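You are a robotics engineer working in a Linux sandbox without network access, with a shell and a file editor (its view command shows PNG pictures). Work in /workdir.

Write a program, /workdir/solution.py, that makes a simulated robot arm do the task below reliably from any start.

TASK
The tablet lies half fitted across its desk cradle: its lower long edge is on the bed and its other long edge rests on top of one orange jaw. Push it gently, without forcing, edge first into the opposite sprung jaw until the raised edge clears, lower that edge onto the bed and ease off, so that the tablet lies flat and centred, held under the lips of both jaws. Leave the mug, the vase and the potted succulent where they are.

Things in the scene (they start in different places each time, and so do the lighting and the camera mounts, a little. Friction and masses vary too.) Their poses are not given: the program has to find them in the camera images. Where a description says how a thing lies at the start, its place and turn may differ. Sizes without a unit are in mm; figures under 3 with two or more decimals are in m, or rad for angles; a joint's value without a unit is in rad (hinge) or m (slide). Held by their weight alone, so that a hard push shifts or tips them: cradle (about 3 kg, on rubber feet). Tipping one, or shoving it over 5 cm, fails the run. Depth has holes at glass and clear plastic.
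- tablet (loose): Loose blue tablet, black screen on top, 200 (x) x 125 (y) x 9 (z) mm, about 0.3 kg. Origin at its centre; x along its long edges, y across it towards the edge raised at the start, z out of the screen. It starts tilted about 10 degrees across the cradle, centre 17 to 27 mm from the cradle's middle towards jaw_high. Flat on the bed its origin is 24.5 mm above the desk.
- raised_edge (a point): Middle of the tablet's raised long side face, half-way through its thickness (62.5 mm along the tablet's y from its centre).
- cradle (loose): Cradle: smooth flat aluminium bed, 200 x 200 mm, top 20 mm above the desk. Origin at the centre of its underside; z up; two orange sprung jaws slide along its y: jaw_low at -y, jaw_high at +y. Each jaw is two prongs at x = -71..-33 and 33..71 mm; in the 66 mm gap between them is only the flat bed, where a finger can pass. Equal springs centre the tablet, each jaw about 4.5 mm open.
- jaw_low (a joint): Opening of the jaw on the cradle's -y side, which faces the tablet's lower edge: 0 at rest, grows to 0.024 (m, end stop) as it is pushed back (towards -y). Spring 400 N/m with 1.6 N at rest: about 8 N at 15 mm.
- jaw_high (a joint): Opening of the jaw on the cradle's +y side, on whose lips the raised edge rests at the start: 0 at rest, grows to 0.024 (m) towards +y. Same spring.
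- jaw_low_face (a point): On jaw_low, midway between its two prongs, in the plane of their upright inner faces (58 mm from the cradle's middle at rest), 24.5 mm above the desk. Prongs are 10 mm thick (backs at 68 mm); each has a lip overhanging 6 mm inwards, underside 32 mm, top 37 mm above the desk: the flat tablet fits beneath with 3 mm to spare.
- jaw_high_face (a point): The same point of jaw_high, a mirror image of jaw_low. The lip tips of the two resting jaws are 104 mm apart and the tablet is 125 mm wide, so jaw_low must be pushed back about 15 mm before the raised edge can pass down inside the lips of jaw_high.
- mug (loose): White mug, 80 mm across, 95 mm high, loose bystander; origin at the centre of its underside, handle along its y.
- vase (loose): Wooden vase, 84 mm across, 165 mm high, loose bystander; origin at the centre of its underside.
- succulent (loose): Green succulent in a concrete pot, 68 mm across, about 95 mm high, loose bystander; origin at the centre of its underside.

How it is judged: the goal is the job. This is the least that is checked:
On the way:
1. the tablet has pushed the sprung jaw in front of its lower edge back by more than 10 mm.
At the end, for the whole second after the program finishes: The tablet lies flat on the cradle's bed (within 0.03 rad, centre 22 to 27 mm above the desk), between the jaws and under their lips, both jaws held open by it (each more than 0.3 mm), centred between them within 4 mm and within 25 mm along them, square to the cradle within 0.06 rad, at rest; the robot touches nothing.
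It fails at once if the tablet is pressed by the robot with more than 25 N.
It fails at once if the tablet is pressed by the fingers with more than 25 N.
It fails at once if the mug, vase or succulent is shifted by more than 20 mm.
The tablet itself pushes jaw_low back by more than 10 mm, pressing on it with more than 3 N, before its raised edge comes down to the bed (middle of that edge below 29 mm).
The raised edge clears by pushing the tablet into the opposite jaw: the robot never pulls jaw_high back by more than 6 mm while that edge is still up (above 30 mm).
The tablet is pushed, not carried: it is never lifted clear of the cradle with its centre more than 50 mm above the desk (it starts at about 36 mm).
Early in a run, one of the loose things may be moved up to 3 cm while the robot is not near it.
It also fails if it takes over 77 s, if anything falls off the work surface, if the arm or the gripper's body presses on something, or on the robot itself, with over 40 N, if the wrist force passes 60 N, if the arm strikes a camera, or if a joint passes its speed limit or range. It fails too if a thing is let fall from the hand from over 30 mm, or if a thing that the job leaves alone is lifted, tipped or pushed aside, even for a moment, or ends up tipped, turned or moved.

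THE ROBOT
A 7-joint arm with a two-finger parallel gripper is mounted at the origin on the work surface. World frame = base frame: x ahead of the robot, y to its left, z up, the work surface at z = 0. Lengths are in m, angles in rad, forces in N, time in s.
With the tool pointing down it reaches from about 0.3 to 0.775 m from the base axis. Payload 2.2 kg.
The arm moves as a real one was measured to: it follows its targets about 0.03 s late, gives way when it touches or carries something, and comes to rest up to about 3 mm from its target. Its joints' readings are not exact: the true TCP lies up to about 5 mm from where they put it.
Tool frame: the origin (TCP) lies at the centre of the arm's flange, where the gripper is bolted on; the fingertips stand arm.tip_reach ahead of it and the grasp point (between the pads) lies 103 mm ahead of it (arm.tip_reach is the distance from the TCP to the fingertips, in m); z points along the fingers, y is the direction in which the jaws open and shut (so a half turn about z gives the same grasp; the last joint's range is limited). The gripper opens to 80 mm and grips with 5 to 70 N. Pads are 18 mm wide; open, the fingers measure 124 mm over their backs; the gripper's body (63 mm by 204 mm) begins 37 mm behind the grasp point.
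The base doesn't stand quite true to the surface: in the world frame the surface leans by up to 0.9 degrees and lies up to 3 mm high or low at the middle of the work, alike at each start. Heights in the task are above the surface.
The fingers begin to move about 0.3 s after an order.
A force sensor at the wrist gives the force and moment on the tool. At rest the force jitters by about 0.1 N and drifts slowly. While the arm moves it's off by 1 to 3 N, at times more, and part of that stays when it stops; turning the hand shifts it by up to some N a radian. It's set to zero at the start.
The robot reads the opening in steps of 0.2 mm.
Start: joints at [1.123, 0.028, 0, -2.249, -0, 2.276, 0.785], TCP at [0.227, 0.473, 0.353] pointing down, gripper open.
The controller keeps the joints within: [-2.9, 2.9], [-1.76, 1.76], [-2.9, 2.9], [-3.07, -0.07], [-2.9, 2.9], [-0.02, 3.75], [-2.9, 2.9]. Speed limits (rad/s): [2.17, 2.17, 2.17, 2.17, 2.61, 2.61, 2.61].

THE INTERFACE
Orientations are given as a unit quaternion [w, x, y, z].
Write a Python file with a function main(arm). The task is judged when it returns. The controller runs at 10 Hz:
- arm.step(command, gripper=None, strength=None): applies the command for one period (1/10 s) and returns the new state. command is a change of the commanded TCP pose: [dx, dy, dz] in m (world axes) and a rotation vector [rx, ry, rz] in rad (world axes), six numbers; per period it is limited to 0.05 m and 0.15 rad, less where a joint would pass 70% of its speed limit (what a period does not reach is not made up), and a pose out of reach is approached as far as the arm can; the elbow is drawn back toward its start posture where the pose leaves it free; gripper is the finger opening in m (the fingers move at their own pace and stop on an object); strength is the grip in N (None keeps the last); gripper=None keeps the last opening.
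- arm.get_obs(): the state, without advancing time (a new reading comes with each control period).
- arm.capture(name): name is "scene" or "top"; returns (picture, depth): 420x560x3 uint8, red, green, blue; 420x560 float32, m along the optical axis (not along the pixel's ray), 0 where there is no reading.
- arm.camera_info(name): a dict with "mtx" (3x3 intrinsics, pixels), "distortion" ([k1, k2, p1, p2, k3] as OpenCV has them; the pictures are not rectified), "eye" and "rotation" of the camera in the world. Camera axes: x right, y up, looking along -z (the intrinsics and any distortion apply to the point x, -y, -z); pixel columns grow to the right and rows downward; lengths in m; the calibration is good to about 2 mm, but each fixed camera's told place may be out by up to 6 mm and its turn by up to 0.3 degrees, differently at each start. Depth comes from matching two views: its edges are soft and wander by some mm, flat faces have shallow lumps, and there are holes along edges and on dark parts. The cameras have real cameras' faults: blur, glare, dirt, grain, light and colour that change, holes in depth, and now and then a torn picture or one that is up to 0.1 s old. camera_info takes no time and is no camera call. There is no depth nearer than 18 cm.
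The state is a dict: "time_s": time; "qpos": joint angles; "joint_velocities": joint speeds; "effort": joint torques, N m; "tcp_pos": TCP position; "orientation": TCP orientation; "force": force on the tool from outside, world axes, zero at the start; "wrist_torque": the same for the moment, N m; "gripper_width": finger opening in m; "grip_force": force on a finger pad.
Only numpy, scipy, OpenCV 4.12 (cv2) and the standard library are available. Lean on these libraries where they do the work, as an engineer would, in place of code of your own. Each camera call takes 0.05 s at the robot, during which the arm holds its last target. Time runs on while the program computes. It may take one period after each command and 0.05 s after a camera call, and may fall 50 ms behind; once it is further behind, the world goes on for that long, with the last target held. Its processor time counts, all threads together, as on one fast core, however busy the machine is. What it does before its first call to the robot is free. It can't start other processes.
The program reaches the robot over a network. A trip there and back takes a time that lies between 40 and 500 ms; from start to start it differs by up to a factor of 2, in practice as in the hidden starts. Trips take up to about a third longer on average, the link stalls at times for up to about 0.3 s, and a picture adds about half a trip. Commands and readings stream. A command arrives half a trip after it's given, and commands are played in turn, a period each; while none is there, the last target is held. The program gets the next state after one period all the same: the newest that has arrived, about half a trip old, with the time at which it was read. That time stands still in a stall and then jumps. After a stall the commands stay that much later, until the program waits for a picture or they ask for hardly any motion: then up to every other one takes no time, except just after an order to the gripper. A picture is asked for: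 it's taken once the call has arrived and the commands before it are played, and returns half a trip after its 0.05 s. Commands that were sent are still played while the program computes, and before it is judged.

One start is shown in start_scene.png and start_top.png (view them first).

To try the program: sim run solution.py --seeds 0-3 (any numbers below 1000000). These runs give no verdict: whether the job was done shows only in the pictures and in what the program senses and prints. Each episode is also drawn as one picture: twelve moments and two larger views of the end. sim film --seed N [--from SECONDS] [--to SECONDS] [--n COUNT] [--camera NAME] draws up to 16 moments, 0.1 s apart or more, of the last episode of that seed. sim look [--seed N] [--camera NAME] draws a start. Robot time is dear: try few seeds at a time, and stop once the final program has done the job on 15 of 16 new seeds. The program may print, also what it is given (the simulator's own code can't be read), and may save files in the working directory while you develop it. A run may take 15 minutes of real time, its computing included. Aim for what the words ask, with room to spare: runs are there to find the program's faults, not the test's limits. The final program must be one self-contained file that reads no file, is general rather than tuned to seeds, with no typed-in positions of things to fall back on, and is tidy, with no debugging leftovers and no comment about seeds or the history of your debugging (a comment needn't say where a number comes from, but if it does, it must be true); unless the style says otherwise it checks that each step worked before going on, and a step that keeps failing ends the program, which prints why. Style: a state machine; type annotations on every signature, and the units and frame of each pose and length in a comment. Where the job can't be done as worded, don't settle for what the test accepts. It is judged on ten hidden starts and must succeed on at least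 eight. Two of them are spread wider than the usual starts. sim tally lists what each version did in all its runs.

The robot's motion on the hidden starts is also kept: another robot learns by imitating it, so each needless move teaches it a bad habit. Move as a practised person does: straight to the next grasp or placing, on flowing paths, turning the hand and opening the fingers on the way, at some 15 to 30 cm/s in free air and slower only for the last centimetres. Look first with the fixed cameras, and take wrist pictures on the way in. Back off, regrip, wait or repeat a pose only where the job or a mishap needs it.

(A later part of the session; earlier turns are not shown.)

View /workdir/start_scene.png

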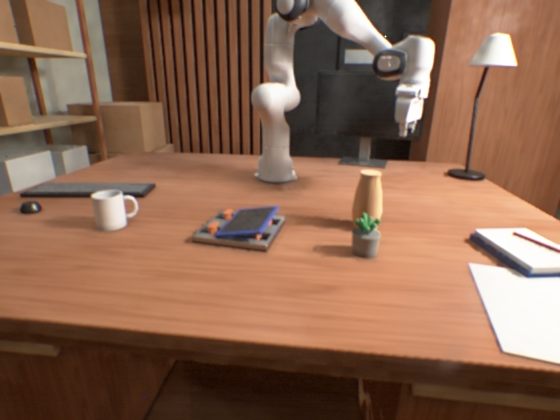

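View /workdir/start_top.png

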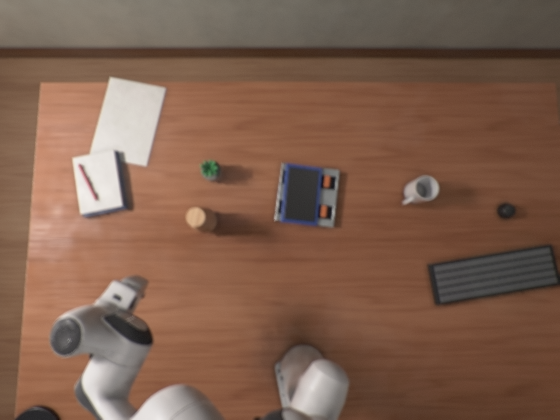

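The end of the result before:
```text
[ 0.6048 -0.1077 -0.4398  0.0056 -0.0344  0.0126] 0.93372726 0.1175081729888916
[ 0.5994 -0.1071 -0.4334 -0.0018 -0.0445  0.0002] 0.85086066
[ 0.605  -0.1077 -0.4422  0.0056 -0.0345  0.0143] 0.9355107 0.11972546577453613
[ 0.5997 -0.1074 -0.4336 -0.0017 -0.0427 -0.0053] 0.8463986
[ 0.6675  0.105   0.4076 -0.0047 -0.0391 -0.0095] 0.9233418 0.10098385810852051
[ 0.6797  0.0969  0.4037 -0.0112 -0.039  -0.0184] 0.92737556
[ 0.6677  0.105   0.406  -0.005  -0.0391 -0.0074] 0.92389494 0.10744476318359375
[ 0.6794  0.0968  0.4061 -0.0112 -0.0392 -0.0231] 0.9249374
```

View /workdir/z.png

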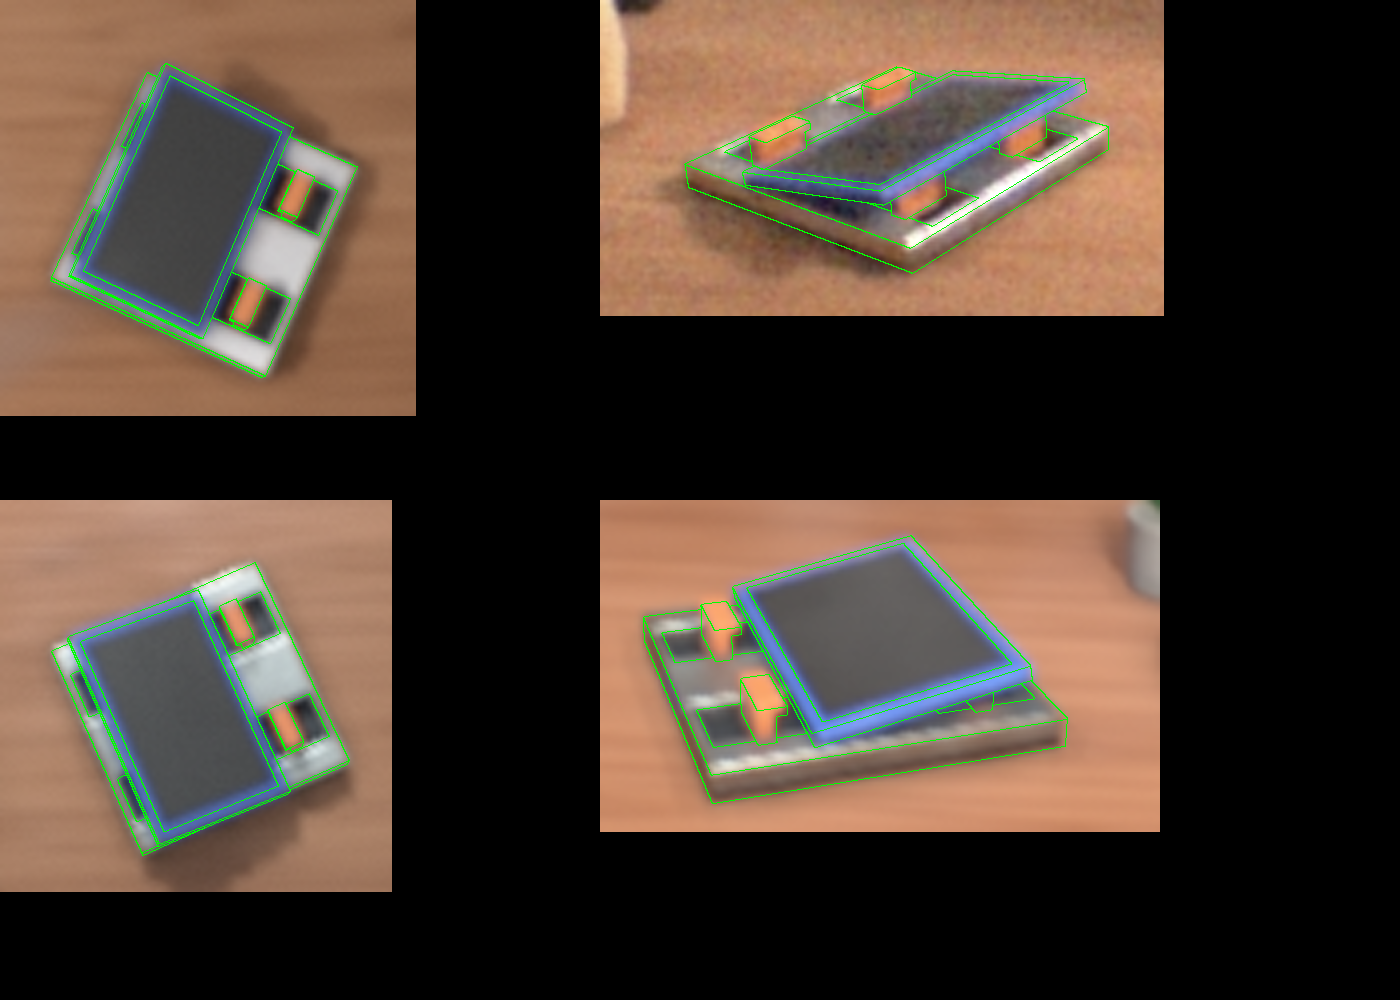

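```bash
cd /workdir; (sed '/^if __name__/,$d' per0.py; sed '1d;/^if __name__/,$d' per1.py) > lib.py; cat > e1_body.py <<'E'
import pickle,glob
LEAN=np.radians(25)
def main(arm):
    D={'log':[],'pics':[]}
    try: run(arm,D)
    finally:
        i=len(glob.glob('/workdir/data/e*.pkl')); pickle.dump(D,open(f'/workdir/data/e{i}.pkl','wb')); print('saved',i)
def run(arm,D):
    o=arm.get_obs(); S=dict(r=Rot.from_quat(np.roll(o['orientation'],-1)),p=np.array(o['tcp_pos']),o=o,tag='')
    def cap(n,tag):
        c=arm.capture(n); D['pics'].append((n,tag,c,arm.camera_info(n),arm.get_obs())); return c
    v=View(cap('top','start'),arm.camera_info('top')); cap('scene','start')
    c,yaw,_,_=find(v); p,q=fit(v,[*c,yaw,0,-.04,0]); print(p,q); R,t=frame(v,p); D['p']=p; D['R']=R; D['t']=t
    Rh=Rot.from_matrix(R)*Rot.from_euler('x',LEAN)*Rot.from_matrix(np.array([[0,1,0],[1,0,0],[0,0,-1.]]))
    E=np.array([-.009,0,arm.tip_reach])
    def tip(o): return R.T@(o['tcp_pos']+Rot.from_quat(np.roll(o['orientation'],-1)).apply(E)-t)
    def go(x,r=Rh):
        P=R@x+t-r.apply(E); o=arm.step(np.r_[P-S['p'],(r*S['r'].inv()).as_rotvec()],gripper=0.,strength=20); S.update(p=P,r=r,o=o,x=np.array(x))
        D['log'].append((S['tag'],np.array(x),tip(o),R.T@o['force'],o)); return R.T@o['force']
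    def move(x,T,tag):
        S['tag']=tag; a=S['x'].copy(); r0=S['r']; rv=(Rh*r0.inv()).as_rotvec(); n=int(T*10)
        for i in range(1,n+1):
            s=(1-np.cos(np.pi*i/n))/2; f=go(a+(np.array(x)-a)*s,Rot.from_rotvec(rv*s)*r0)
        return f
    S['x']=tip(o); ye=p[4]+.1215
    move([0,ye,.21],3.5,'fly'); move([0,ye+.015,.08],1.3,'hover'); move(S['x'],.5,'w'); cap('scene','hover'); cap('top','hover')
    move([0,-.075,.08],1.2,'a'); move([0,-.075,.034],1,'b'); f0=move(S['x'],.6,'w'); S['tag']='touch'
    for i in range(40):
        f=go(S['x']-[0,0,.0008])
        if f[2]-f0[2]>4: break
    move(S['x'],.5,'w'); zb=tip(S['o'])[2]; dz=zb-.02; print('bed',zb,'world',(R@tip(S['o'])+t), 'cmd',S['x'])
    cap('scene','bed')
    move([0,-.075,.08],.8,'a'); move([0,ye+.015,.08],1.2,'a'); move([0,ye+.015,.044+dz],1,'a'); f0=move(S['x'],.6,'w'); cap('scene','behind'); S['tag']='push'
    while S['x'][1]>.035:
        y=S['x'][1]-.0015; f=go([0,y,dz+np.interp(y,[.05,ye],[.040,.044])])
        if f0[1]-f[1]<-9.5: break
    move(S['x'],.6,'w'); cap('scene','pushed'); f0=move(S['x'],.2,'w'); S['tag']='lower'
    for i in range(30):
        f=go(S['x']-[0,0,.001])
        if f[2]-f0[2]>5: break
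    move(S['x'],.6,'w'); cap('scene','low'); move(S['x']+[0,.025,.002],2,'ease'); move(S['x']+[0,.005,.08],1,'up'); cap('scene','end')
E
cat lib.py e1_body.py > e1.py; sim run e1.py --seeds 0-1; ls pics
```

```text
seed 0: ran (34.28 s, 0.16 s of it while the program computed)
  peaks (forces smoothed over 0.04 s; joint_speed as a share of its limit): {'wrist_N': 18.64, 'joint_speed': 0.4}
  printed:
    [ 0.60475731 -0.10766066 -0.43975809  0.00562941 -0.03438942  0.01259998] 0.93372726
    bed 0.015043327303426007 world [ 0.57231232 -0.17496889  0.02019353] cmd [ 0.     -0.075   0.0092]
    saved 1
seed 1: ran (33.03 s, 0.13 s of it while the program computed)
  peaks (forces smoothed over 0.04 s; joint_speed as a share of its limit): {'wrist_N': 18.96, 'joint_speed': 0.44}
  printed:
    [ 0.66753812  0.10498144  0.40755853 -0.00474824 -0.03913161 -0.0095009 ] 0.9233418
    bed 0.021839014633169423 world [0.69681681 0.03624685 0.02387145] cmd [ 0.     -0.075   0.0164]
    saved 0
seed 0 drawn, picture: /workdir/pics/film_4_0.png
seed 1 drawn, picture: /workdir/pics/film_4_1.png
2 run
film_4_0.png
film_4_1.png
look_1.png
look_10.png
look_11.png
look_12.png
look_13.png
look_14.png
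look_2.png
look_3.png
look_4.png
look_5.png
look_6.png
look_7.png
look_8.png
look_9.png
```

View /workdir/pics/film_4_0.png

```bash
cd /workdir; python3 -c "import matplotlib" ; cat > show.py <<'E'
import pickle,sys,numpy as np
np.set_printoptions(precision=1,suppress=True,linewidth=150,floatmode='fixed')
for i in sys.argv[1:]:
    D=pickle.load(open(f'data/e{i}.pkl','rb')); print('==',i)
    for k,(tag,x,tp,f,o) in enumerate(D['log']):
        if tag in('fly','a','hover','b') and k%5: continue
        print(tag,'%.2f'%o['time_s'],x*1e3,tp*1e3,f)
E
python3 show.py 1 0
```

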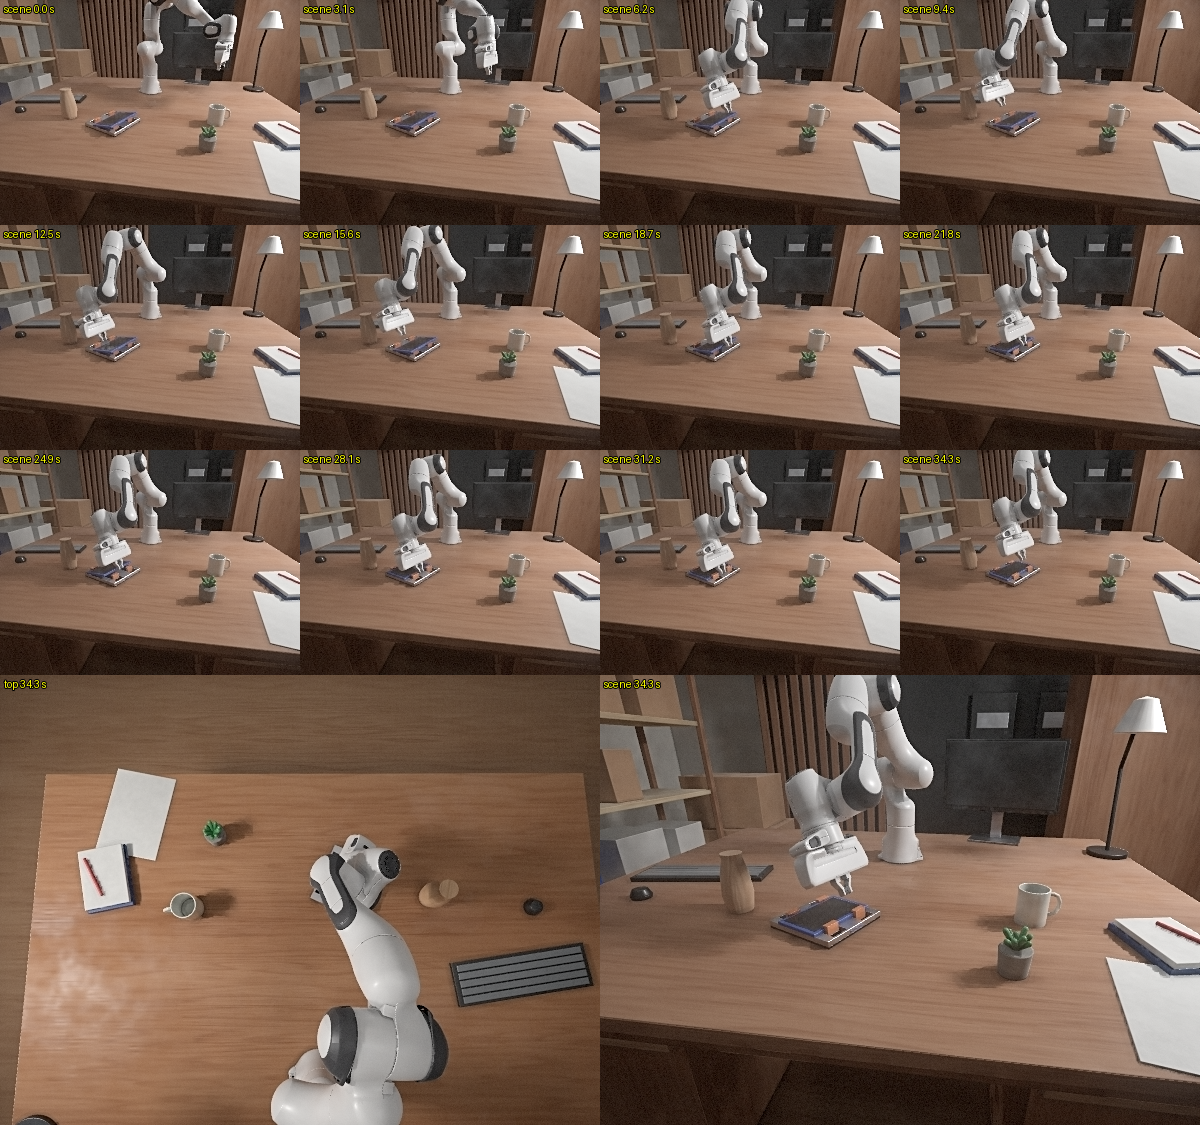

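```text
== 1
fly 1.23 [-587.0  357.6  231.2] [-588.1  358.2  231.2] [-0.0 -0.1 -0.1]
fly 1.74 [-546.5  339.0  229.7] [-583.1  357.2  230.7] [-0.5  0.8 -0.2]
fly 2.21 [-456.1  297.3  226.5] [-539.4  337.2  229.5] [-1.9  0.0  0.0]
fly 2.70 [-333.5  240.8  222.0] [-448.2  295.4  226.4] [-1.2  0.9 -1.1]
fly 3.18 [-203.2  180.8  217.3] [-328.8  238.2  223.2] [-0.2 -0.5 -0.1]
fly 3.74 [-90.8 129.0 213.3] [-185.4  170.6  217.2] [-0.3 -0.5 -0.0]
fly 4.23 [-18.8  95.8 210.7] [-79.5 121.6 213.3] [ 0.4 -0.9  0.7]
hover 4.69 [  0.0  87.3 208.1] [-17.2  93.6 210.7] [ 0.1 -0.9  0.5]
hover 5.23 [  0.0  93.7 152.8] [ -0.5  88.2 206.8] [ 0.2 -0.5  1.3]
hover 5.73 [  0.0 101.3  87.4] [ -1.4  94.6 142.6] [ 0.8 -0.2  1.6]
w 6.04 [  0.0 102.1  80.0] [-1.5 99.6 98.7] [0.3 0.1 0.4]
w 6.09 [  0.0 102.1  80.0] [ -1.4 100.2  93.4] [-0.1  0.6 -0.5]
w 6.24 [  0.0 102.1  80.0] [ -1.2 101.7  82.5] [-0.5 -0.3 -0.1]
w 6.34 [  0.0 102.1  80.0] [ -0.9 102.4  79.8] [-0.2  0.2 -0.1]
w 6.43 [  0.0 102.1  80.0] [ -0.5 102.6  79.8] [-0.2  0.1  0.3]
a 7.93 [ 0.0 76.2 80.0] [  0.1 102.6  80.4] [-0.2  0.3  0.3]
a 8.47 [  0.0 -30.7  80.0] [ 1.7 53.1 79.2] [-0.7  0.0  0.8]
b 8.97 [  0.0 -75.0  78.9] [  1.2 -48.7  79.2] [-0.2 -2.3  1.2]
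b 9.45 [  0.0 -75.0  49.9] [ -0.1 -74.1  78.6] [-0.2  0.2  1.0]
w 9.96 [  0.0 -75.0  34.0] [ -1.2 -74.5  46.0] [-0.6 -0.4  0.1]
w 10.06 [  0.0 -75.0  34.0] [ -1.2 -74.6  40.1] [-0.4  0.8  0.2]
w 10.18 [  0.0 -75.0  34.0] [ -1.0 -74.5  35.6] [-0.1  0.4  0.1]
w 10.28 [  0.0 -75.0  34.0] [ -0.8 -74.4  34.2] [ 0.0 -0.3  0.1]
w 10.38 [  0.0 -75.0  34.0] [ -0.6 -74.5  34.4] [ 0.1 -0.1  0.5]
w 10.45 [  0.0 -75.0  34.0] [ -0.4 -74.5  34.7] [-0.2  0.1  0.2]
touch 10.57 [  0.0 -75.0  33.2] [ -0.2 -74.5  34.9] [-0.2 -0.1  0.5]
touch 10.67 [  0.0 -75.0  32.4] [ -0.2 -74.4  34.8] [0.1 0.1 0.4]
touch 10.74 [  0.0 -75.0  31.6] [ -0.1 -74.4  34.7] [ 0.0 -0.1  0.4]
touch 10.87 [  0.0 -75.0  30.8] [  0.0 -74.4  34.8] [-0.1  0.0  0.5]
touch 10.97 [  0.0 -75.0  30.0] [ -0.0 -74.4  34.5] [ 0.0 -0.1  0.6]
touch 11.03 [  0.0 -75.0  29.2] [ -0.1 -74.4  33.9] [ 0.0 -0.1  0.5]
touch 11.17 [  0.0 -75.0  28.4] [ -0.3 -74.5  32.4] [-0.6 -0.2  0.1]
touch 11.23 [  0.0 -75.0  27.6] [ -0.3 -74.5  31.9] [-0.4  0.1  0.1]
touch 11.36 [  0.0 -75.0  26.8] [ -0.3 -74.5  31.1] [-0.5 -0.3  0.2]
touch 11.46 [  0.0 -75.0  26.0] [ -0.4 -74.5  30.3] [-0.0 -0.2  0.0]
touch 11.57 [  0.0 -75.0  25.2] [ -0.5 -74.5  29.3] [-0.4  0.0  0.2]
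touch 11.66 [  0.0 -75.0  24.4] [ -0.6 -74.5  28.6] [-0.2 -0.1  0.5]
touch 11.74 [  0.0 -75.0  23.6] [ -0.6 -74.5  28.0] [ 0.1 -0.2  0.3]
touch 11.88 [  0.0 -75.0  22.8] [ -0.8 -74.6  26.9] [-0.1 -0.2  0.1]
touch 11.97 [  0.0 -75.0  22.0] [ -0.9 -74.6  26.0] [ 0.3 -0.1  0.1]
touch 12.04 [  0.0 -75.0  21.2] [ -0.9 -74.6  25.5] [-0.0 -0.1  0.2]
touch 12.17 [  0.0 -75.0  20.4] [ -0.9 -74.6  24.5] [ 0.0 -0.0  0.0]
touch 12.27 [  0.0 -75.0  19.6] [ -0.9 -74.6  23.7] [-0.3 -0.0  0.2]
touch 12.35 [  0.0 -75.0  18.8] [ -0.9 -74.6  23.0] [-0.2  0.3  0.3]
touch 12.47 [  0.0 -75.0  18.0] [ -0.9 -74.6  22.1] [-0.5  0.2  0.6]
touch 12.56 [  0.0 -75.0  17.2] [ -0.9 -74.6  21.4] [-0.2  0.4  0.3]
touch 12.68 [  0.0 -75.0  16.4] [ -0.9 -74.6  20.5] [-0.2  0.1  0.2]
touch 12.77 [  0.0 -75.0  15.6] [ -0.9 -74.6  19.7] [-0.2  0.2  0.5]
touch 12.85 [  0.0 -75.0  14.8] [ -0.9 -74.6  19.1] [-0.2  0.2  0.5]
touch 12.97 [  0.0 -75.0  14.0] [ -0.9 -74.6  18.1] [ 0.2 -0.0  0.7]
touch 13.07 [  0.0 -75.0  13.2] [ -0.9 -74.6  17.3] [0.3 0.3 0.4]
touch 13.15 [  0.0 -75.0  12.4] [ -0.9 -74.6  16.7] [0.3 0.1 0.4]
touch 13.28 [  0.0 -75.0  11.6] [ -0.8 -74.5  16.1] [-0.6 -0.2  1.9]
touch 13.36 [  0.0 -75.0  10.8] [ -0.8 -74.6  16.0] [-0.7 -0.2  2.6]
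touch 13.42 [  0.0 -75.0  10.0] [ -0.8 -74.6  15.8] [-1.2 -0.3  3.9]
touch 13.56 [  0.0 -75.0   9.2] [ -0.7 -74.5  15.6] [-1.9 -0.6  5.8]
w 13.67 [  0.0 -75.0   9.2] [ -0.7 -74.5  15.4] [-2.3 -0.7  7.3]
w 13.78 [  0.0 -75.0   9.2] [ -0.7 -74.5  15.3] [-2.8 -0.9  9.0]
w 13.87 [  0.0 -75.0   9.2] [ -0.7 -74.5  15.2] [-3.4 -1.0 10.5]
w 13.96 [  0.0 -75.0   9.2] [ -0.7 -74.5  15.1] [-4.1 -1.2 12.1]
w 14.04 [  0.0 -75.0   9.2] [ -0.7 -74.5  15.0] [-4.1 -1.0 12.1]
a 15.10 [  0.0 -75.0  44.6] [ -0.6 -74.5  15.1] [-4.7 -1.3 11.9]
a 15.61 [  0.0 -72.0  80.0] [  2.2 -74.2  55.9] [0.9 0.2 1.2]
a 16.11 [ 0.0 13.6 80.0] [ -0.5 -67.5  80.7] [-0.1 -1.1  0.6]
a 16.60 [ 0.0 99.1 80.0] [-1.6 29.8 81.1] [-0.5 -0.8  0.3]
a 17.11 [  0.0 102.1  65.8] [ -1.3 103.7  80.8] [-0.3  0.9  1.1]
a 17.61 [  0.0 102.1  40.0] [ -1.2 101.7  61.7] [-0.5  0.6 -0.2]
w 17.78 [  0.0 102.1  39.0] [ -1.1 101.6  50.7] [-0.5 -0.0  0.4]
w 17.91 [  0.0 102.1  39.0] [ -1.0 101.6  44.2] [-0.2  0.4 -0.1]
w 18.01 [  0.0 102.1  39.0] [ -0.9 101.7  40.8] [-0.3  0.1  0.2]
w 18.09 [  0.0 102.1  39.0] [ -0.8 101.8  39.4] [-0.2  0.0  0.5]
w 18.20 [  0.0 102.1  39.0] [ -0.7 102.0  39.4] [-0.0 -0.0  0.2]
w 18.30 [  0.0 102.1  39.0] [ -0.5 102.2  39.5] [0.2 0.0 0.6]
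push 19.03 [  0.0 100.6  39.0] [ -0.5 102.3  39.6] [ 0.0 -0.1  0.3]
push 19.14 [ 0.0 99.1 39.0] [ -0.5 102.3  39.6] [-0.1 -0.2  0.4]
push 19.23 [ 0.0 97.6 39.0] [ -0.5 102.3  39.6] [-0.0  0.1  0.6]
push 19.32 [ 0.0 96.1 39.0] [ -0.5 102.3  39.6] [ 0.1 -0.0  0.4]
push 19.42 [ 0.0 94.6 39.0] [ -0.3 101.8  39.6] [-0.0  0.1  0.3]
push 19.51 [ 0.0 93.1 39.0] [  0.3 100.2  39.6] [0.2 0.0 0.6]
push 19.65 [ 0.0 91.6 39.0] [ 0.4 97.9 39.1] [-0.2  0.5  0.7]
push 19.74 [ 0.0 90.1 39.0] [ 0.4 96.7 38.9] [-0.3  0.1  0.6]
push 19.82 [ 0.0 88.6 39.0] [ 0.6 95.6 38.7] [-0.2  0.0  0.4]
push 19.93 [ 0.0 87.1 39.0] [ 0.7 94.2 38.5] [-0.1  0.0  0.6]
push 20.05 [ 0.0 85.6 38.9] [ 0.8 92.2 38.4] [-0.3  0.0  0.2]
push 20.14 [ 0.0 84.1 38.7] [ 0.8 90.9 38.5] [-0.1  0.2  0.4]
push 20.24 [ 0.0 82.6 38.6] [ 0.8 89.6 38.5] [-0.3  0.3  0.4]
push 20.35 [ 0.0 81.1 38.4] [ 0.8 88.0 38.4] [-0.2  0.2  0.2]
push 20.45 [ 0.0 79.6 38.2] [ 0.8 86.4 38.3] [-0.1  0.4  0.2]
push 20.54 [ 0.0 78.1 38.1] [ 0.8 85.1 38.1] [0.2 0.4 0.4]
push 20.62 [ 0.0 76.6 37.9] [ 0.8 84.0 37.9] [0.3 0.6 0.0]
push 20.75 [ 0.0 75.1 37.7] [ 0.8 82.0 37.7] [-0.2  0.4  0.1]
push 20.85 [ 0.0 73.6 37.6] [ 0.8 80.7 37.6] [-0.0  0.4  0.6]
push 20.93 [ 0.0 72.1 37.4] [ 0.8 79.6 37.4] [-0.3  0.2 -0.1]
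push 21.00 [ 0.0 70.6 37.3] [ 0.8 78.5 37.3] [-0.4  0.2  0.3]
push 21.12 [ 0.0 69.1 37.1] [ 0.9 76.7 37.1] [-0.1  0.7  0.1]
push 21.24 [ 0.0 67.6 36.9] [ 0.9 74.8 36.9] [0.0 0.5 0.6]
push 21.33 [ 0.0 66.1 36.8] [ 0.8 73.5 36.7] [-0.1  0.8  0.4]
push 21.43 [ 0.0 64.6 36.6] [ 0.9 72.0 36.6] [-0.3  0.7  0.3]
push 21.52 [ 0.0 63.1 36.5] [ 0.9 70.6 36.4] [-0.6  0.9  0.1]
push 21.62 [ 0.0 61.6 36.3] [ 0.8 69.2 36.3] [-0.3  1.8 -0.1]
push 21.75 [ 0.0 60.1 36.1] [ 0.6 68.8 36.3] [-0.2  3.2 -0.4]
push 21.82 [ 0.0 58.6 36.0] [ 0.6 67.9 36.1] [ 0.4  3.3 -0.2]
push 21.93 [ 0.0 57.1 35.8] [ 0.6 66.4 35.9] [0.1 3.6 0.2]
push 22.01 [ 0.0 55.6 35.6] [ 0.6 65.4 35.7] [-0.0  4.0 -0.1]
push 22.15 [ 0.0 54.1 35.5] [ 0.7 63.9 35.6] [ 0.1  4.5 -0.4]
push 22.15 [ 0.0 52.6 35.3] [ 0.7 63.9 35.6] [ 0.1  4.5 -0.4]
push 22.34 [ 0.0 51.1 35.2] [ 0.7 61.6 35.5] [ 0.4  5.6 -0.2]
push 22.42 [ 0.0 49.6 35.0] [ 0.7 60.7 35.4] [ 0.2  5.8 -0.1]
push 22.48 [ 0.0 48.1 35.0] [ 0.7 60.0 35.4] [0.3 5.6 0.1]
push 22.62 [ 0.0 46.6 35.0] [ 0.7 59.7 35.4] [0.5 6.2 0.1]
push 22.74 [ 0.0 45.1 35.0] [ 0.7 58.1 35.3] [0.6 6.7 0.3]
push 22.84 [ 0.0 43.6 35.0] [ 0.7 56.7 35.2] [0.8 7.7 0.1]
push 22.94 [ 0.0 42.1 35.0] [ 0.7 55.6 35.2] [0.4 8.0 0.4]
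push 23.05 [ 0.0 40.6 35.0] [ 0.7 54.5 35.2] [0.5 7.8 0.8]
push 23.08 [ 0.0 39.1 35.0] [ 0.7 54.1 35.2] [0.7 8.1 0.6]
push 23.24 [ 0.0 37.6 35.0] [ 0.7 52.1 35.4] [0.5 8.8 0.7]
push 23.33 [ 0.0 36.1 35.0] [ 0.8 51.1 35.5] [0.7 9.6 0.6]
w 23.43 [ 0.0 36.1 35.0] [ 0.8 50.1 35.6] [0.9 9.9 0.8]
w 23.53 [ 0.0 36.1 35.0] [ 0.8 48.8 35.7] [ 0.8 10.6  0.6]
w 23.62 [ 0.0 36.1 35.0] [ 0.8 47.7 35.8] [ 1.3 10.6  0.7]
w 23.73 [ 0.0 36.1 35.0] [ 0.8 46.5 35.9] [ 1.0 10.8  1.0]
w 23.81 [ 0.0 36.1 35.0] [ 0.8 45.6 35.9] [ 1.2 11.5  0.9]
w 23.95 [ 0.0 36.1 35.0] [ 0.8 44.8 36.1] [ 1.3 11.1  0.7]
w 24.83 [ 0.0 36.1 35.0] [ 0.8 44.8 36.1] [ 1.2 11.1  0.7]
w 24.93 [ 0.0 36.1 35.0] [ 0.8 44.8 36.0] [ 1.2 11.1  0.6]
lower 25.02 [ 0.0 36.1 34.0] [ 0.8 44.8 36.1] [ 1.2 11.2  0.8]
lower 25.11 [ 0.0 36.1 33.0] [ 0.8 44.8 36.1] [ 1.3 11.0  0.5]
lower 25.20 [ 0.0 36.1 32.0] [ 0.8 44.8 36.1] [ 1.3 11.1  0.7]
lower 25.33 [ 0.0 36.1 31.0] [ 0.8 44.8 36.0] [ 1.5 11.1  0.5]
lower 25.43 [ 0.0 36.1 30.0] [ 0.7 44.8 36.0] [ 2.1 11.4  0.5]
lower 25.53 [ 0.0 36.1 29.0] [ 0.5 44.8 35.7] [ 2.9 11.5  1.1]
lower 25.62 [ 0.0 36.1 28.0] [ 0.3 44.7 35.0] [ 3.3 11.8  0.9]
lower 25.73 [ 0.0 36.1 27.0] [ 0.1 44.7 33.6] [ 2.9 12.0  1.0]
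lower 25.82 [ 0.0 36.1 26.0] [ 0.1 44.8 32.8] [ 2.8 11.9  1.0]
lower 25.90 [ 0.0 36.1 25.0] [ 0.1 44.8 32.3] [ 2.8 12.3  1.0]
lower 26.00 [ 0.0 36.1 24.0] [ 0.0 45.0 31.2] [ 2.9 12.3  1.2]
lower 26.12 [ 0.0 36.1 23.0] [-0.0 45.1 29.8] [ 3.3 12.6  0.9]
lower 26.23 [ 0.0 36.1 22.0] [-0.0 45.2 28.7] [ 3.0 12.5  0.5]
lower 26.32 [ 0.0 36.1 21.0] [-0.0 45.3 27.8] [ 2.9 12.5  0.3]
lower 26.43 [ 0.0 36.1 20.0] [-0.1 45.4 26.7] [ 3.1 12.5  0.2]
lower 26.50 [ 0.0 36.1 19.0] [-0.1 45.4 26.0] [ 2.9 12.8  0.4]
lower 26.63 [ 0.0 36.1 18.0] [-0.1 45.5 24.6] [ 2.8 13.0 -0.2]
lower 26.68 [ 0.0 36.1 17.0] [-0.1 45.6 24.1] [ 2.8 13.1 -0.1]
lower 26.82 [ 0.0 36.1 16.0] [-0.1 45.6 22.7] [ 3.0 12.9 -0.2]
lower 26.91 [ 0.0 36.1 15.0] [-0.2 45.4 21.7] [ 2.5 11.9 -0.5]
lower 26.92 [ 0.0 36.1 14.0] [-0.2 45.4 21.6] [ 2.6 11.8 -0.4]
lower 27.12 [ 0.0 36.1 13.0] [-0.4 44.6 19.2] [ 2.8 12.0 -1.0]
lower 27.17 [ 0.0 36.1 12.0] [-0.4 44.6 18.8] [ 2.5 11.6 -0.6]
lower 27.32 [ 0.0 36.1 11.0] [-0.4 44.6 17.6] [ 2.7 12.1 -0.8]
lower 27.43 [ 0.0 36.1 10.0] [-0.4 44.6 17.3] [ 2.6 12.0 -0.4]
lower 27.51 [ 0.0 36.1  9.0] [-0.4 44.7 16.9] [ 0.9 11.2  2.8]
lower 27.59 [ 0.0 36.1  8.0] [-0.4 44.7 16.9] [ 0.9 11.1  3.7]
lower 27.71 [ 0.0 36.1  7.0] [-0.4 44.7 16.8] [-0.1 10.5  6.3]
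w 27.81 [ 0.0 36.1  7.0] [-0.4 44.7 16.7] [-0.6 10.3  8.3]
w 27.93 [ 0.0 36.1  7.0] [-0.4 44.7 16.6] [-1.8  9.5 10.9]
w 28.02 [ 0.0 36.1  7.0] [-0.4 44.7 16.5] [-2.3  9.5 12.5]
w 28.12 [ 0.0 36.1  7.0] [-0.4 44.7 16.4] [-3.0  9.3 14.6]
w 28.23 [ 0.0 36.1  7.0] [-0.3 44.8 16.3] [-3.8  8.6 16.4]
w 28.33 [ 0.0 36.1  7.0] [-0.3 44.8 16.3] [-3.7  8.9 16.3]
ease 29.16 [ 0.0 36.3  7.1] [-0.3 44.8 16.3] [-3.7  8.8 16.5]
ease 29.27 [ 0.0 36.7  7.1] [-0.3 44.8 16.3] [-3.8  8.9 16.4]
ease 29.36 [ 0.0 37.5  7.2] [-0.3 44.8 16.3] [-3.8  8.8 16.4]
ease 29.47 [ 0.0 38.5  7.2] [-0.3 44.8 16.3] [-4.0  8.8 16.7]
ease 29.57 [ 0.0 39.8  7.3] [-0.3 44.8 16.3] [-4.0  8.3 16.5]
ease 29.62 [ 0.0 41.3  7.5] [-0.3 44.8 16.3] [-4.0  8.3 16.3]
ease 29.77 [ 0.0 42.9  7.6] [-0.3 44.9 16.3] [-3.8  7.3 16.3]
ease 29.86 [ 0.0 44.7  7.7] [-0.2 45.1 16.2] [-3.4  6.7 15.9]
ease 29.93 [ 0.0 46.7  7.9] [-0.1 45.5 16.2] [-3.4  6.4 15.6]
ease 30.05 [ 0.0 48.6  8.0] [-0.0 46.9 16.2] [-3.0  6.0 15.4]
ease 30.15 [ 0.0 50.6  8.2] [ 0.1 48.3 16.2] [-2.9  5.3 15.3]
ease 30.15 [ 0.0 52.5  8.4] [ 0.1 48.3 16.2] [-2.9  5.3 15.3]
ease 30.36 [ 0.0 54.3  8.5] [ 0.2 51.4 16.1] [-2.3  4.3 14.0]
ease 30.47 [ 0.0 56.0  8.6] [ 0.2 52.8 16.0] [-1.9  4.0 13.6]
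ease 30.55 [ 0.0 57.4  8.8] [ 0.3 53.6 15.9] [-2.0  3.2 13.7]
ease 30.65 [ 0.0 58.7  8.9] [ 0.3 54.4 16.0] [-2.1  2.9 13.1]
ease 30.77 [ 0.0 59.7  8.9] [ 0.3 56.6 15.9] [-2.4  2.4 13.1]
ease 30.87 [ 0.0 60.5  9.0] [ 0.4 58.1 15.8] [-1.9  1.7 13.0]
ease 30.97 [ 0.0 61.0  9.0] [ 0.4 59.0 15.8] [-1.9  1.1 12.4]
ease 31.05 [ 0.0 61.1  9.0] [ 0.4 59.9 15.8] [-1.7  0.8 11.9]
up 31.13 [ 0.0 61.2 11.0] [ 0.5 60.7 15.7] [-1.0 -0.4 10.6]
up 31.26 [ 0.0 61.6 16.7] [ 0.5 60.9 15.5] [-2.2 -1.2 12.4]
up 31.32 [ 0.0 62.1 25.5] [ 0.5 60.9 15.5] [-1.7 -1.6 11.9]
up 31.43 [ 0.0 62.8 36.7] [ 0.5 61.0 15.5] [-1.6 -2.1 11.5]
up 31.53 [ 0.0 63.6 49.0] [ 0.6 61.6 15.7] [-1.0 -1.1  8.5]
up 31.63 [ 0.0 64.4 61.4] [ 0.7 62.4 16.4] [-0.2  1.1  1.1]
up 31.75 [ 0.0 65.1 72.6] [ 1.1 63.7 21.3] [-0.7  0.6  0.1]
up 31.82 [ 0.0 65.6 81.4] [ 1.5 63.7 27.4] [0.5 0.5 0.1]
up 31.82 [ 0.0 66.0 87.1] [ 1.5 63.7 27.4] [0.5 0.5 0.1]
up 32.07 [ 0.0 66.1 89.0] [ 1.6 65.5 58.6] [-0.3  0.5  0.5]
== 0
fly 1.32 [-262.2  507.7  235.3] [-262.7  508.6  235.3] [-0.0 -0.0  0.0]
fly 1.82 [-244.1  478.4  233.5] [-261.0  507.2  235.4] [-0.2  0.9  0.2]
fly 2.27 [-203.7  412.9  229.6] [-241.4  476.6  233.4] [0.9 0.5 0.6]
fly 2.82 [-149.0  324.1  224.4] [-195.9  402.0  229.1] [-0.4  0.2  0.9]
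fly 3.31 [-90.8 229.6 218.7] [-143.4  313.4  224.1] [ 0.3  1.0 -0.4]
fly 3.82 [-40.6 148.2 213.9] [-85.5 218.3 218.2] [ 1.1  0.0 -0.6]
fly 4.31 [ -8.4  96.0 210.8] [-37.7 140.6 213.3] [ 1.4 -0.5 -0.6]
hover 4.80 [  0.0  82.6 208.1] [ -7.9  93.8 210.4] [ 0.8 -0.1  0.2]
hover 5.31 [  0.0  89.0 152.8] [  0.0  83.2 208.2] [0.3 0.6 0.9]
hover 5.80 [ 0.0 96.5 87.4] [ -0.3  89.7 149.4] [ 0.6  0.1 -0.2]
w 6.12 [ 0.0 97.4 80.0] [ -0.3  95.0 102.6] [ 0.7  0.8 -0.5]
w 6.21 [ 0.0 97.4 80.0] [-0.4 96.2 92.6] [ 0.3  0.8 -0.1]
w 6.30 [ 0.0 97.4 80.0] [-0.4 97.2 85.2] [ 0.5  0.3 -1.1]
w 6.42 [ 0.0 97.4 80.0] [-0.3 97.9 80.1] [ 0.4  0.5 -0.5]
w 6.47 [ 0.0 97.4 80.0] [-0.2 97.9 79.5] [ 0.7  0.3 -0.7]
a 8.17 [ 0.0 72.1 80.0] [ 0.4 97.6 80.7] [ 0.7  0.2 -0.1]
a 8.65 [  0.0 -31.9  80.0] [-0.1 72.8 80.2] [ 0.1  1.8 -0.4]
b 9.17 [  0.0 -75.0  78.9] [ -0.8 -36.7  80.2] [ 0.5 -0.0 -0.2]
b 9.68 [  0.0 -75.0  49.9] [  0.1 -74.2  79.0] [1.0 0.4 0.3]
w 10.18 [  0.0 -75.0  34.0] [ -0.5 -74.0  47.9] [1.0 0.5 0.3]
w 10.28 [  0.0 -75.0  34.0] [ -0.5 -74.2  41.6] [ 0.4 -0.5 -0.1]
w 10.37 [  0.0 -75.0  34.0] [ -0.5 -74.3  37.2] [ 0.6 -0.1 -0.2]
w 10.45 [  0.0 -75.0  34.0] [ -0.4 -74.3  34.8] [0.7 0.3 0.2]
w 10.57 [  0.0 -75.0  34.0] [ -0.2 -74.3  33.9] [ 0.8  0.5 -0.4]
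w 10.68 [  0.0 -75.0  34.0] [  0.0 -74.5  34.4] [0.7 0.3 0.0]
touch 10.78 [  0.0 -75.0  33.2] [ -0.0 -74.6  34.5] [ 0.7  0.2 -0.1]
touch 10.87 [  0.0 -75.0  32.4] [ -0.0 -74.5  34.6] [ 0.7  0.3 -0.1]
touch 10.91 [  0.0 -75.0  31.6] [ -0.0 -74.5  34.6] [ 1.0  0.2 -0.0]
touch 11.07 [  0.0 -75.0  30.8] [  0.0 -74.5  34.6] [ 0.9  0.2 -0.1]
touch 11.16 [  0.0 -75.0  30.0] [ -0.0 -74.5  34.5] [ 1.0  0.2 -0.2]
touch 11.28 [  0.0 -75.0  29.2] [ -0.1 -74.5  33.8] [ 0.8  0.3 -0.1]
touch 11.37 [  0.0 -75.0  28.4] [ -0.2 -74.4  32.6] [1.0 0.2 0.0]
touch 11.47 [  0.0 -75.0  27.6] [ -0.3 -74.4  31.7] [ 0.7 -0.1 -0.2]
touch 11.56 [  0.0 -75.0  26.8] [ -0.3 -74.4  31.2] [ 0.7 -0.0  0.0]
touch 11.65 [  0.0 -75.0  26.0] [ -0.3 -74.4  30.5] [ 0.6 -0.1 -0.1]
touch 11.72 [  0.0 -75.0  25.2] [ -0.3 -74.4  29.9] [ 0.4 -0.2 -0.1]
touch 11.84 [  0.0 -75.0  24.4] [ -0.3 -74.4  28.8] [ 0.3 -0.1  0.1]
touch 11.95 [  0.0 -75.0  23.6] [ -0.3 -74.4  28.0] [ 0.5 -0.2 -0.1]
touch 12.03 [  0.0 -75.0  22.8] [ -0.3 -74.4  27.5] [ 0.7 -0.3 -0.2]
touch 12.12 [  0.0 -75.0  22.0] [ -0.3 -74.4  26.6] [ 0.7 -0.2 -0.3]
touch 12.27 [  0.0 -75.0  21.2] [ -0.3 -74.4  25.5] [ 0.6  0.2 -0.2]
touch 12.38 [  0.0 -75.0  20.4] [ -0.3 -74.4  24.6] [ 0.4 -0.1 -0.1]
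touch 12.47 [  0.0 -75.0  19.6] [ -0.3 -74.4  23.9] [0.4 0.2 0.4]
touch 12.56 [  0.0 -75.0  18.8] [ -0.3 -74.4  23.2] [0.6 0.1 0.5]
touch 12.65 [  0.0 -75.0  18.0] [ -0.2 -74.4  22.8] [0.0 0.6 1.9]
touch 12.77 [  0.0 -75.0  17.2] [ -0.2 -74.4  22.7] [-0.4  0.5  3.0]
touch 12.86 [  0.0 -75.0  16.4] [ -0.2 -74.4  22.5] [-0.8  0.7  4.1]
w 12.96 [  0.0 -75.0  16.4] [ -0.2 -74.4  22.3] [-1.0  0.7  5.3]
w 13.07 [  0.0 -75.0  16.4] [ -0.1 -74.5  22.2] [-1.6  1.0  6.8]
w 13.14 [  0.0 -75.0  16.4] [ -0.1 -74.5  22.1] [-1.9  0.9  7.9]
w 13.28 [  0.0 -75.0  16.4] [ -0.1 -74.5  21.9] [-2.7  1.1  9.5]
w 13.34 [  0.0 -75.0  16.4] [ -0.1 -74.5  21.8] [-2.8  1.2 10.3]
a 14.29 [  0.0 -75.0  36.0] [ -0.1 -74.5  21.9] [-2.4  1.2 10.1]
a 14.86 [  0.0 -75.0  80.0] [  2.4 -75.2  43.6] [0.7 0.2 0.5]
a 15.32 [  0.0 -11.1  80.0] [  1.3 -74.6  80.7] [ 0.7 -0.4 -0.3]
a 15.85 [ 0.0 85.8 80.0] [ 1.9 -2.1 79.8] [0.3 0.1 0.1]
a 16.36 [ 0.0 97.4 73.0] [ 1.0 89.2 79.6] [ 0.2  0.9 -0.2]
a 16.87 [ 0.0 97.4 49.1] [-0.5 97.3 72.8] [ 0.8  0.3 -0.3]
w 17.09 [ 0.0 97.4 45.8] [-0.9 97.6 60.3] [ 0.4  0.2 -0.3]
w 17.25 [ 0.0 97.4 45.8] [-0.8 97.6 52.7] [ 0.4  0.4 -0.5]
w 17.37 [ 0.0 97.4 45.8] [-0.7 97.5 48.4] [ 0.6 -0.2 -1.1]
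w 17.43 [ 0.0 97.4 45.8] [-0.7 97.5 46.9] [ 0.5  0.2 -0.5]
w 17.56 [ 0.0 97.4 45.8] [-0.5 97.5 46.2] [ 0.5  0.2 -0.3]
w 17.65 [ 0.0 97.4 45.8] [-0.2 97.5 46.4] [ 0.5  0.2 -0.1]
push 18.43 [ 0.0 95.9 45.8] [-0.2 97.5 46.2] [ 0.5  0.3 -0.2]
push 18.52 [ 0.0 94.4 45.8] [-0.2 97.5 46.2] [ 0.6  0.3 -0.0]
push 18.57 [ 0.0 92.9 45.8] [-0.2 97.5 46.2] [0.5 0.4 0.1]
push 18.73 [ 0.0 91.4 45.8] [-0.2 97.5 46.2] [ 0.6  0.1 -0.1]
push 18.84 [ 0.0 89.9 45.8] [-0.2 96.7 46.3] [0.6 0.7 0.1]
push 18.93 [ 0.0 88.4 45.8] [-0.1 94.9 46.3] [ 0.4 -0.2  0.3]
push 19.03 [ 0.0 86.9 45.8] [-0.1 93.5 46.3] [ 0.2 -0.0  0.1]
push 19.11 [ 0.0 85.4 45.8] [-0.1 92.8 46.3] [ 0.3 -0.1 -0.3]
push 19.23 [ 0.0 83.9 45.8] [ 0.0 91.2 46.2] [ 0.7 -0.2 -0.2]
push 19.34 [ 0.0 82.4 45.8] [-0.0 89.3 46.2] [ 0.6  0.2 -0.4]
push 19.41 [ 0.0 80.9 45.7] [-0.0 88.3 46.3] [ 0.8 -0.2 -0.3]
push 19.54 [ 0.0 79.4 45.5] [-0.0 86.4 46.3] [ 0.3 -0.3 -0.3]
push 19.63 [ 0.0 77.9 45.3] [ 0.0 85.1 46.3] [ 0.3  0.1 -0.2]
push 19.74 [ 0.0 76.4 45.1] [ 0.0 83.5 46.3] [ 0.1  0.0 -0.2]
push 19.82 [ 0.0 74.9 44.9] [ 0.0 82.3 46.3] [ 0.5 -0.1 -0.2]
push 19.89 [ 0.0 73.4 44.7] [ 0.0 81.2 46.2] [ 0.5  0.3 -0.4]
push 20.04 [ 0.0 71.9 44.5] [ 0.0 79.1 45.8] [ 0.2  0.4 -0.1]
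push 20.14 [ 0.0 70.4 44.4] [ 0.1 77.6 45.6] [ 0.4  0.4 -0.1]
push 20.19 [ 0.0 68.9 44.2] [ 0.0 76.9 45.5] [ 0.4  0.7 -0.1]
push 20.27 [ 0.0 67.4 44.0] [ 0.0 76.1 45.4] [ 0.7  1.0 -0.5]
push 20.43 [ 0.0 65.9 43.8] [ 0.1 73.8 45.0] [ 1.1  0.9 -0.9]
push 20.54 [ 0.0 64.4 43.6] [ 0.1 72.2 44.9] [ 0.7  0.7 -0.0]
push 20.62 [ 0.0 62.9 43.4] [ 0.1 71.3 44.8] [ 0.2  0.2 -0.3]
push 20.74 [ 0.0 61.4 43.2] [ 0.1 69.6 44.5] [ 0.2  0.6 -0.1]
push 20.83 [ 0.0 59.9 43.1] [ 0.1 68.2 44.3] [ 0.2  0.3 -0.1]
push 20.93 [ 0.0 58.4 42.9] [ 0.1 66.8 44.2] [ 0.3  0.5 -0.4]
push 21.01 [ 0.0 56.9 42.7] [ 0.1 65.6 44.0] [ 0.8  1.0 -0.2]
push 21.14 [ 0.0 55.4 42.5] [ 0.2 63.7 43.8] [ 0.4  0.6 -0.6]
push 21.23 [ 0.0 53.9 42.3] [ 0.1 62.3 43.6] [ 0.4  0.7 -0.6]
push 21.33 [ 0.0 52.4 42.1] [ 0.1 60.7 43.4] [ 0.7  0.9 -0.2]
push 21.44 [ 0.0 50.9 41.9] [-0.1 59.8 43.2] [0.1 2.3 0.3]
push 21.54 [ 0.0 49.4 41.8] [-0.0 59.4 43.2] [0.0 3.1 0.2]
push 21.61 [ 0.0 47.9 41.8] [ 0.0 58.7 43.1] [-0.2  3.2  0.4]
push 21.73 [ 0.0 46.4 41.8] [ 0.0 57.0 42.8] [-0.2  3.5  0.6]
push 21.84 [ 0.0 44.9 41.8] [ 0.0 55.7 42.6] [0.1 4.5 0.5]
push 21.93 [ 0.0 43.4 41.8] [ 0.0 54.8 42.5] [-0.1  4.9  0.1]
push 22.02 [ 0.0 41.9 41.8] [ 0.0 53.8 42.4] [-0.2  5.2 -0.1]
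push 22.08 [ 0.0 40.4 41.8] [ 0.0 53.1 42.3] [ 0.2  5.4 -0.3]
push 22.24 [ 0.0 38.9 41.8] [ 0.0 51.2 42.1] [ 0.3  6.1 -0.5]
push 22.33 [ 0.0 37.4 41.8] [ 0.0 50.2 41.9] [ 0.1  6.5 -0.5]
push 22.44 [ 0.0 35.9 41.8] [ 0.0 48.9 41.8] [ 0.2  6.9 -0.6]
push 22.54 [ 0.0 34.4 41.8] [ 0.0 47.8 41.9] [ 0.0  7.6 -0.5]
w 22.62 [ 0.0 34.4 41.8] [ 0.0 46.8 41.9] [-0.4  8.0 -0.4]
w 22.73 [ 0.0 34.4 41.8] [ 0.0 45.6 42.0] [-0.2  8.2 -0.6]
w 22.84 [ 0.0 34.4 41.8] [ 0.0 44.3 42.0] [ 0.0  9.0 -0.2]
w 22.94 [ 0.0 34.4 41.8] [ 0.0 43.2 42.0] [ 0.1  9.6 -0.1]
w 23.01 [ 0.0 34.4 41.8] [ 0.0 42.5 42.0] [-0.1  9.6 -0.0]
w 23.12 [ 0.0 34.4 41.8] [ 0.0 42.1 42.0] [-0.3  9.8 -0.3]
w 23.91 [ 0.0 34.4 41.8] [ 0.0 42.0 42.0] [-0.0 10.1 -0.1]
w 24.00 [ 0.0 34.4 41.8] [ 0.0 42.0 42.0] [ 0.0 10.2 -0.1]
lower 24.12 [ 0.0 34.4 40.8] [ 0.0 42.0 42.0] [ 0.0 10.0 -0.2]
lower 24.23 [ 0.0 34.4 39.8] [ 0.0 42.0 42.0] [ 0.0 10.1 -0.1]
lower 24.32 [ 0.0 34.4 38.8] [ 0.0 42.0 42.0] [ 0.1 10.2  0.0]
lower 24.38 [ 0.0 34.4 37.8] [ 0.0 42.0 42.0] [ 0.1 10.1 -0.1]
lower 24.47 [ 0.0 34.4 36.8] [ 0.0 42.0 42.0] [-0.1 10.1  0.0]
lower 24.62 [ 0.0 34.4 35.8] [-0.1 42.1 41.1] [ 0.7 10.1 -0.4]
lower 24.66 [ 0.0 34.4 34.8] [-0.1 42.1 40.6] [ 0.9 10.2 -0.6]
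lower 24.82 [ 0.0 34.4 33.8] [-0.1 42.3 38.8] [ 0.8 10.3 -0.5]
lower 24.91 [ 0.0 34.4 32.8] [-0.1 42.3 38.1] [ 0.8 10.0 -0.6]
lower 25.02 [ 0.0 34.4 31.8] [-0.1 42.4 36.9] [ 1.1 10.1 -0.5]
lower 25.12 [ 0.0 34.4 30.8] [-0.1 42.5 35.9] [ 1.2 10.1 -0.5]
lower 25.22 [ 0.0 34.4 29.8] [-0.1 42.5 34.8] [ 1.2 10.4 -0.6]
lower 25.30 [ 0.0 34.4 28.8] [-0.1 42.5 34.0] [ 1.2 10.4 -0.6]
lower 25.43 [ 0.0 34.4 27.8] [-0.1 42.5 32.7] [ 0.8 10.5 -0.7]
lower 25.49 [ 0.0 34.4 26.8] [-0.1 42.5 32.0] [ 1.0 10.2 -1.3]
lower 25.57 [ 0.0 34.4 25.8] [-0.1 42.5 31.1] [ 1.0 10.4 -1.1]
lower 25.73 [ 0.0 34.4 24.8] [-0.1 42.5 29.5] [ 1.3 10.1 -1.3]
lower 25.81 [ 0.0 34.4 23.8] [-0.1 42.5 28.7] [ 1.1 10.5 -1.3]
lower 25.91 [ 0.0 34.4 22.8] [-0.1 42.4 27.7] [ 1.3 10.4 -1.6]
lower 26.01 [ 0.0 34.4 21.8] [-0.1 42.4 26.8] [ 1.3 10.3 -1.4]
lower 26.12 [ 0.0 34.4 20.8] [-0.1 42.4 25.7] [ 1.1  9.9 -1.8]
lower 26.23 [ 0.0 34.4 19.8] [-0.1 42.4 24.5] [ 1.3 10.3 -1.6]
lower 26.27 [ 0.0 34.4 18.8] [-0.0 42.4 24.3] [ 0.0 10.1  0.7]
lower 26.43 [ 0.0 34.4 17.8] [-0.1 42.4 24.2] [-0.4 10.2  2.2]
lower 26.48 [ 0.0 34.4 16.8] [-0.0 42.4 24.1] [-0.8 10.2  3.6]
lower 26.61 [ 0.0 34.4 15.8] [-0.0 42.4 24.0] [-1.9 10.3  5.7]
w 26.70 [ 0.0 34.4 15.8] [-0.0 42.4 23.9] [-2.6 10.3  7.8]
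w 26.80 [ 0.0 34.4 15.8] [-0.0 42.5 23.9] [-3.5 10.1  9.9]
w 26.80 [ 0.0 34.4 15.8] [-0.0 42.5 23.9] [-3.5 10.1  9.9]
w 26.98 [ 0.0 34.4 15.8] [-0.0 42.5 23.7] [-4.6 10.1 13.2]
w 27.07 [ 0.0 34.4 15.8] [-0.0 42.5 23.6] [-5.0 10.3 14.7]
w 27.20 [ 0.0 34.4 15.8] [-0.0 42.5 23.6] [-5.1 10.1 14.7]
ease 28.00 [ 0.0 34.5 15.9] [-0.0 42.5 23.6] [-5.1 10.1 14.7]
ease 28.09 [ 0.0 35.0 15.9] [-0.0 42.5 23.6] [-5.1 10.2 14.7]
ease 28.20 [ 0.0 35.7 15.9] [-0.0 42.5 23.6] [-5.0 10.2 14.7]
ease 28.30 [ 0.0 36.8 16.0] [-0.0 42.5 23.6] [-5.0 10.1 14.6]
ease 28.35 [ 0.0 38.0 16.1] [-0.0 42.5 23.6] [-5.0 10.0 14.7]
ease 28.46 [ 0.0 39.5 16.3] [-0.0 42.5 23.6] [-5.2  9.5 14.5]
ease 28.59 [ 0.0 41.2 16.4] [-0.0 42.6 23.6] [-5.2  8.7 14.4]
ease 28.70 [ 0.0 43.0 16.5] [-0.0 42.7 23.6] [-4.9  7.4 13.6]
ease 28.79 [ 0.0 44.9 16.7] [-0.0 42.8 23.6] [-4.7  6.3 13.4]
ease 28.86 [ 0.0 46.9 16.8] [ 0.1 42.9 23.6] [-4.3  5.5 12.7]
ease 28.94 [ 0.0 48.8 17.0] [ 0.3 43.2 23.3] [-3.1  4.7 11.8]
ease 29.03 [ 0.0 50.7 17.1] [ 0.7 44.5 23.1] [-2.3  4.2 11.9]
ease 29.19 [ 0.0 52.5 17.3] [ 1.4 47.3 22.5] [-1.1  4.2  9.4]
ease 29.29 [ 0.0 54.2 17.4] [ 1.6 49.0 21.9] [-1.9  3.1 10.2]
ease 29.38 [ 0.0 55.7 17.5] [ 1.7 50.0 21.8] [-1.3  2.8  9.6]
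ease 29.48 [ 0.0 57.0 17.6] [ 1.7 51.3 21.8] [-1.2  2.3  9.4]
ease 29.59 [ 0.0 58.0 17.7] [ 1.8 53.1 21.7] [-0.4  1.4  8.8]
ease 29.68 [ 0.0 58.8 17.8] [ 1.9 53.7 21.4] [-0.6 -0.0  9.1]
ease 29.80 [ 0.0 59.2 17.8] [ 1.8 54.0 21.4] [-0.3 -1.2  7.8]
ease 29.87 [ 0.0 59.4 17.8] [ 1.8 54.6 21.4] [ 0.2 -1.4  7.9]
up 30.00 [ 0.0 59.5 19.8] [ 1.9 55.8 21.4] [ 0.3 -2.3  7.0]
up 30.05 [ 0.0 59.8 25.5] [ 1.9 56.1 21.3] [-0.0 -2.5  7.3]
up 30.14 [ 0.0 60.4 34.3] [ 1.9 56.3 21.3] [ 0.1 -2.7  7.0]
up 30.27 [ 0.0 61.1 45.5] [ 1.9 56.7 21.3] [ 0.3 -2.7  6.8]
up 30.36 [ 0.0 61.9 57.8] [ 1.9 56.7 21.4] [ 0.8 -2.4  5.4]
up 30.47 [ 0.0 62.6 70.2] [ 1.7 57.7 22.1] [ 1.3 -0.7  0.4]
up 30.60 [ 0.0 63.3 81.4] [ 1.5 60.2 28.0] [ 1.1  0.3 -1.2]
up 30.68 [ 0.0 63.9 90.2] [ 2.0 60.5 36.7] [ 0.9  0.4 -0.5]
up 30.78 [ 0.0 64.2 95.9] [ 2.3 61.1 51.8] [-0.6  0.2  0.9]
up 30.89 [ 0.0 64.4 97.8] [ 2.0 61.9 65.3] [0.3 0.2 0.7]
Traceback (most recent call last):
  File "<string>", line 1, in <module>
    import matplotlib
ModuleNotFoundError: No module named 'matplotlib'
```

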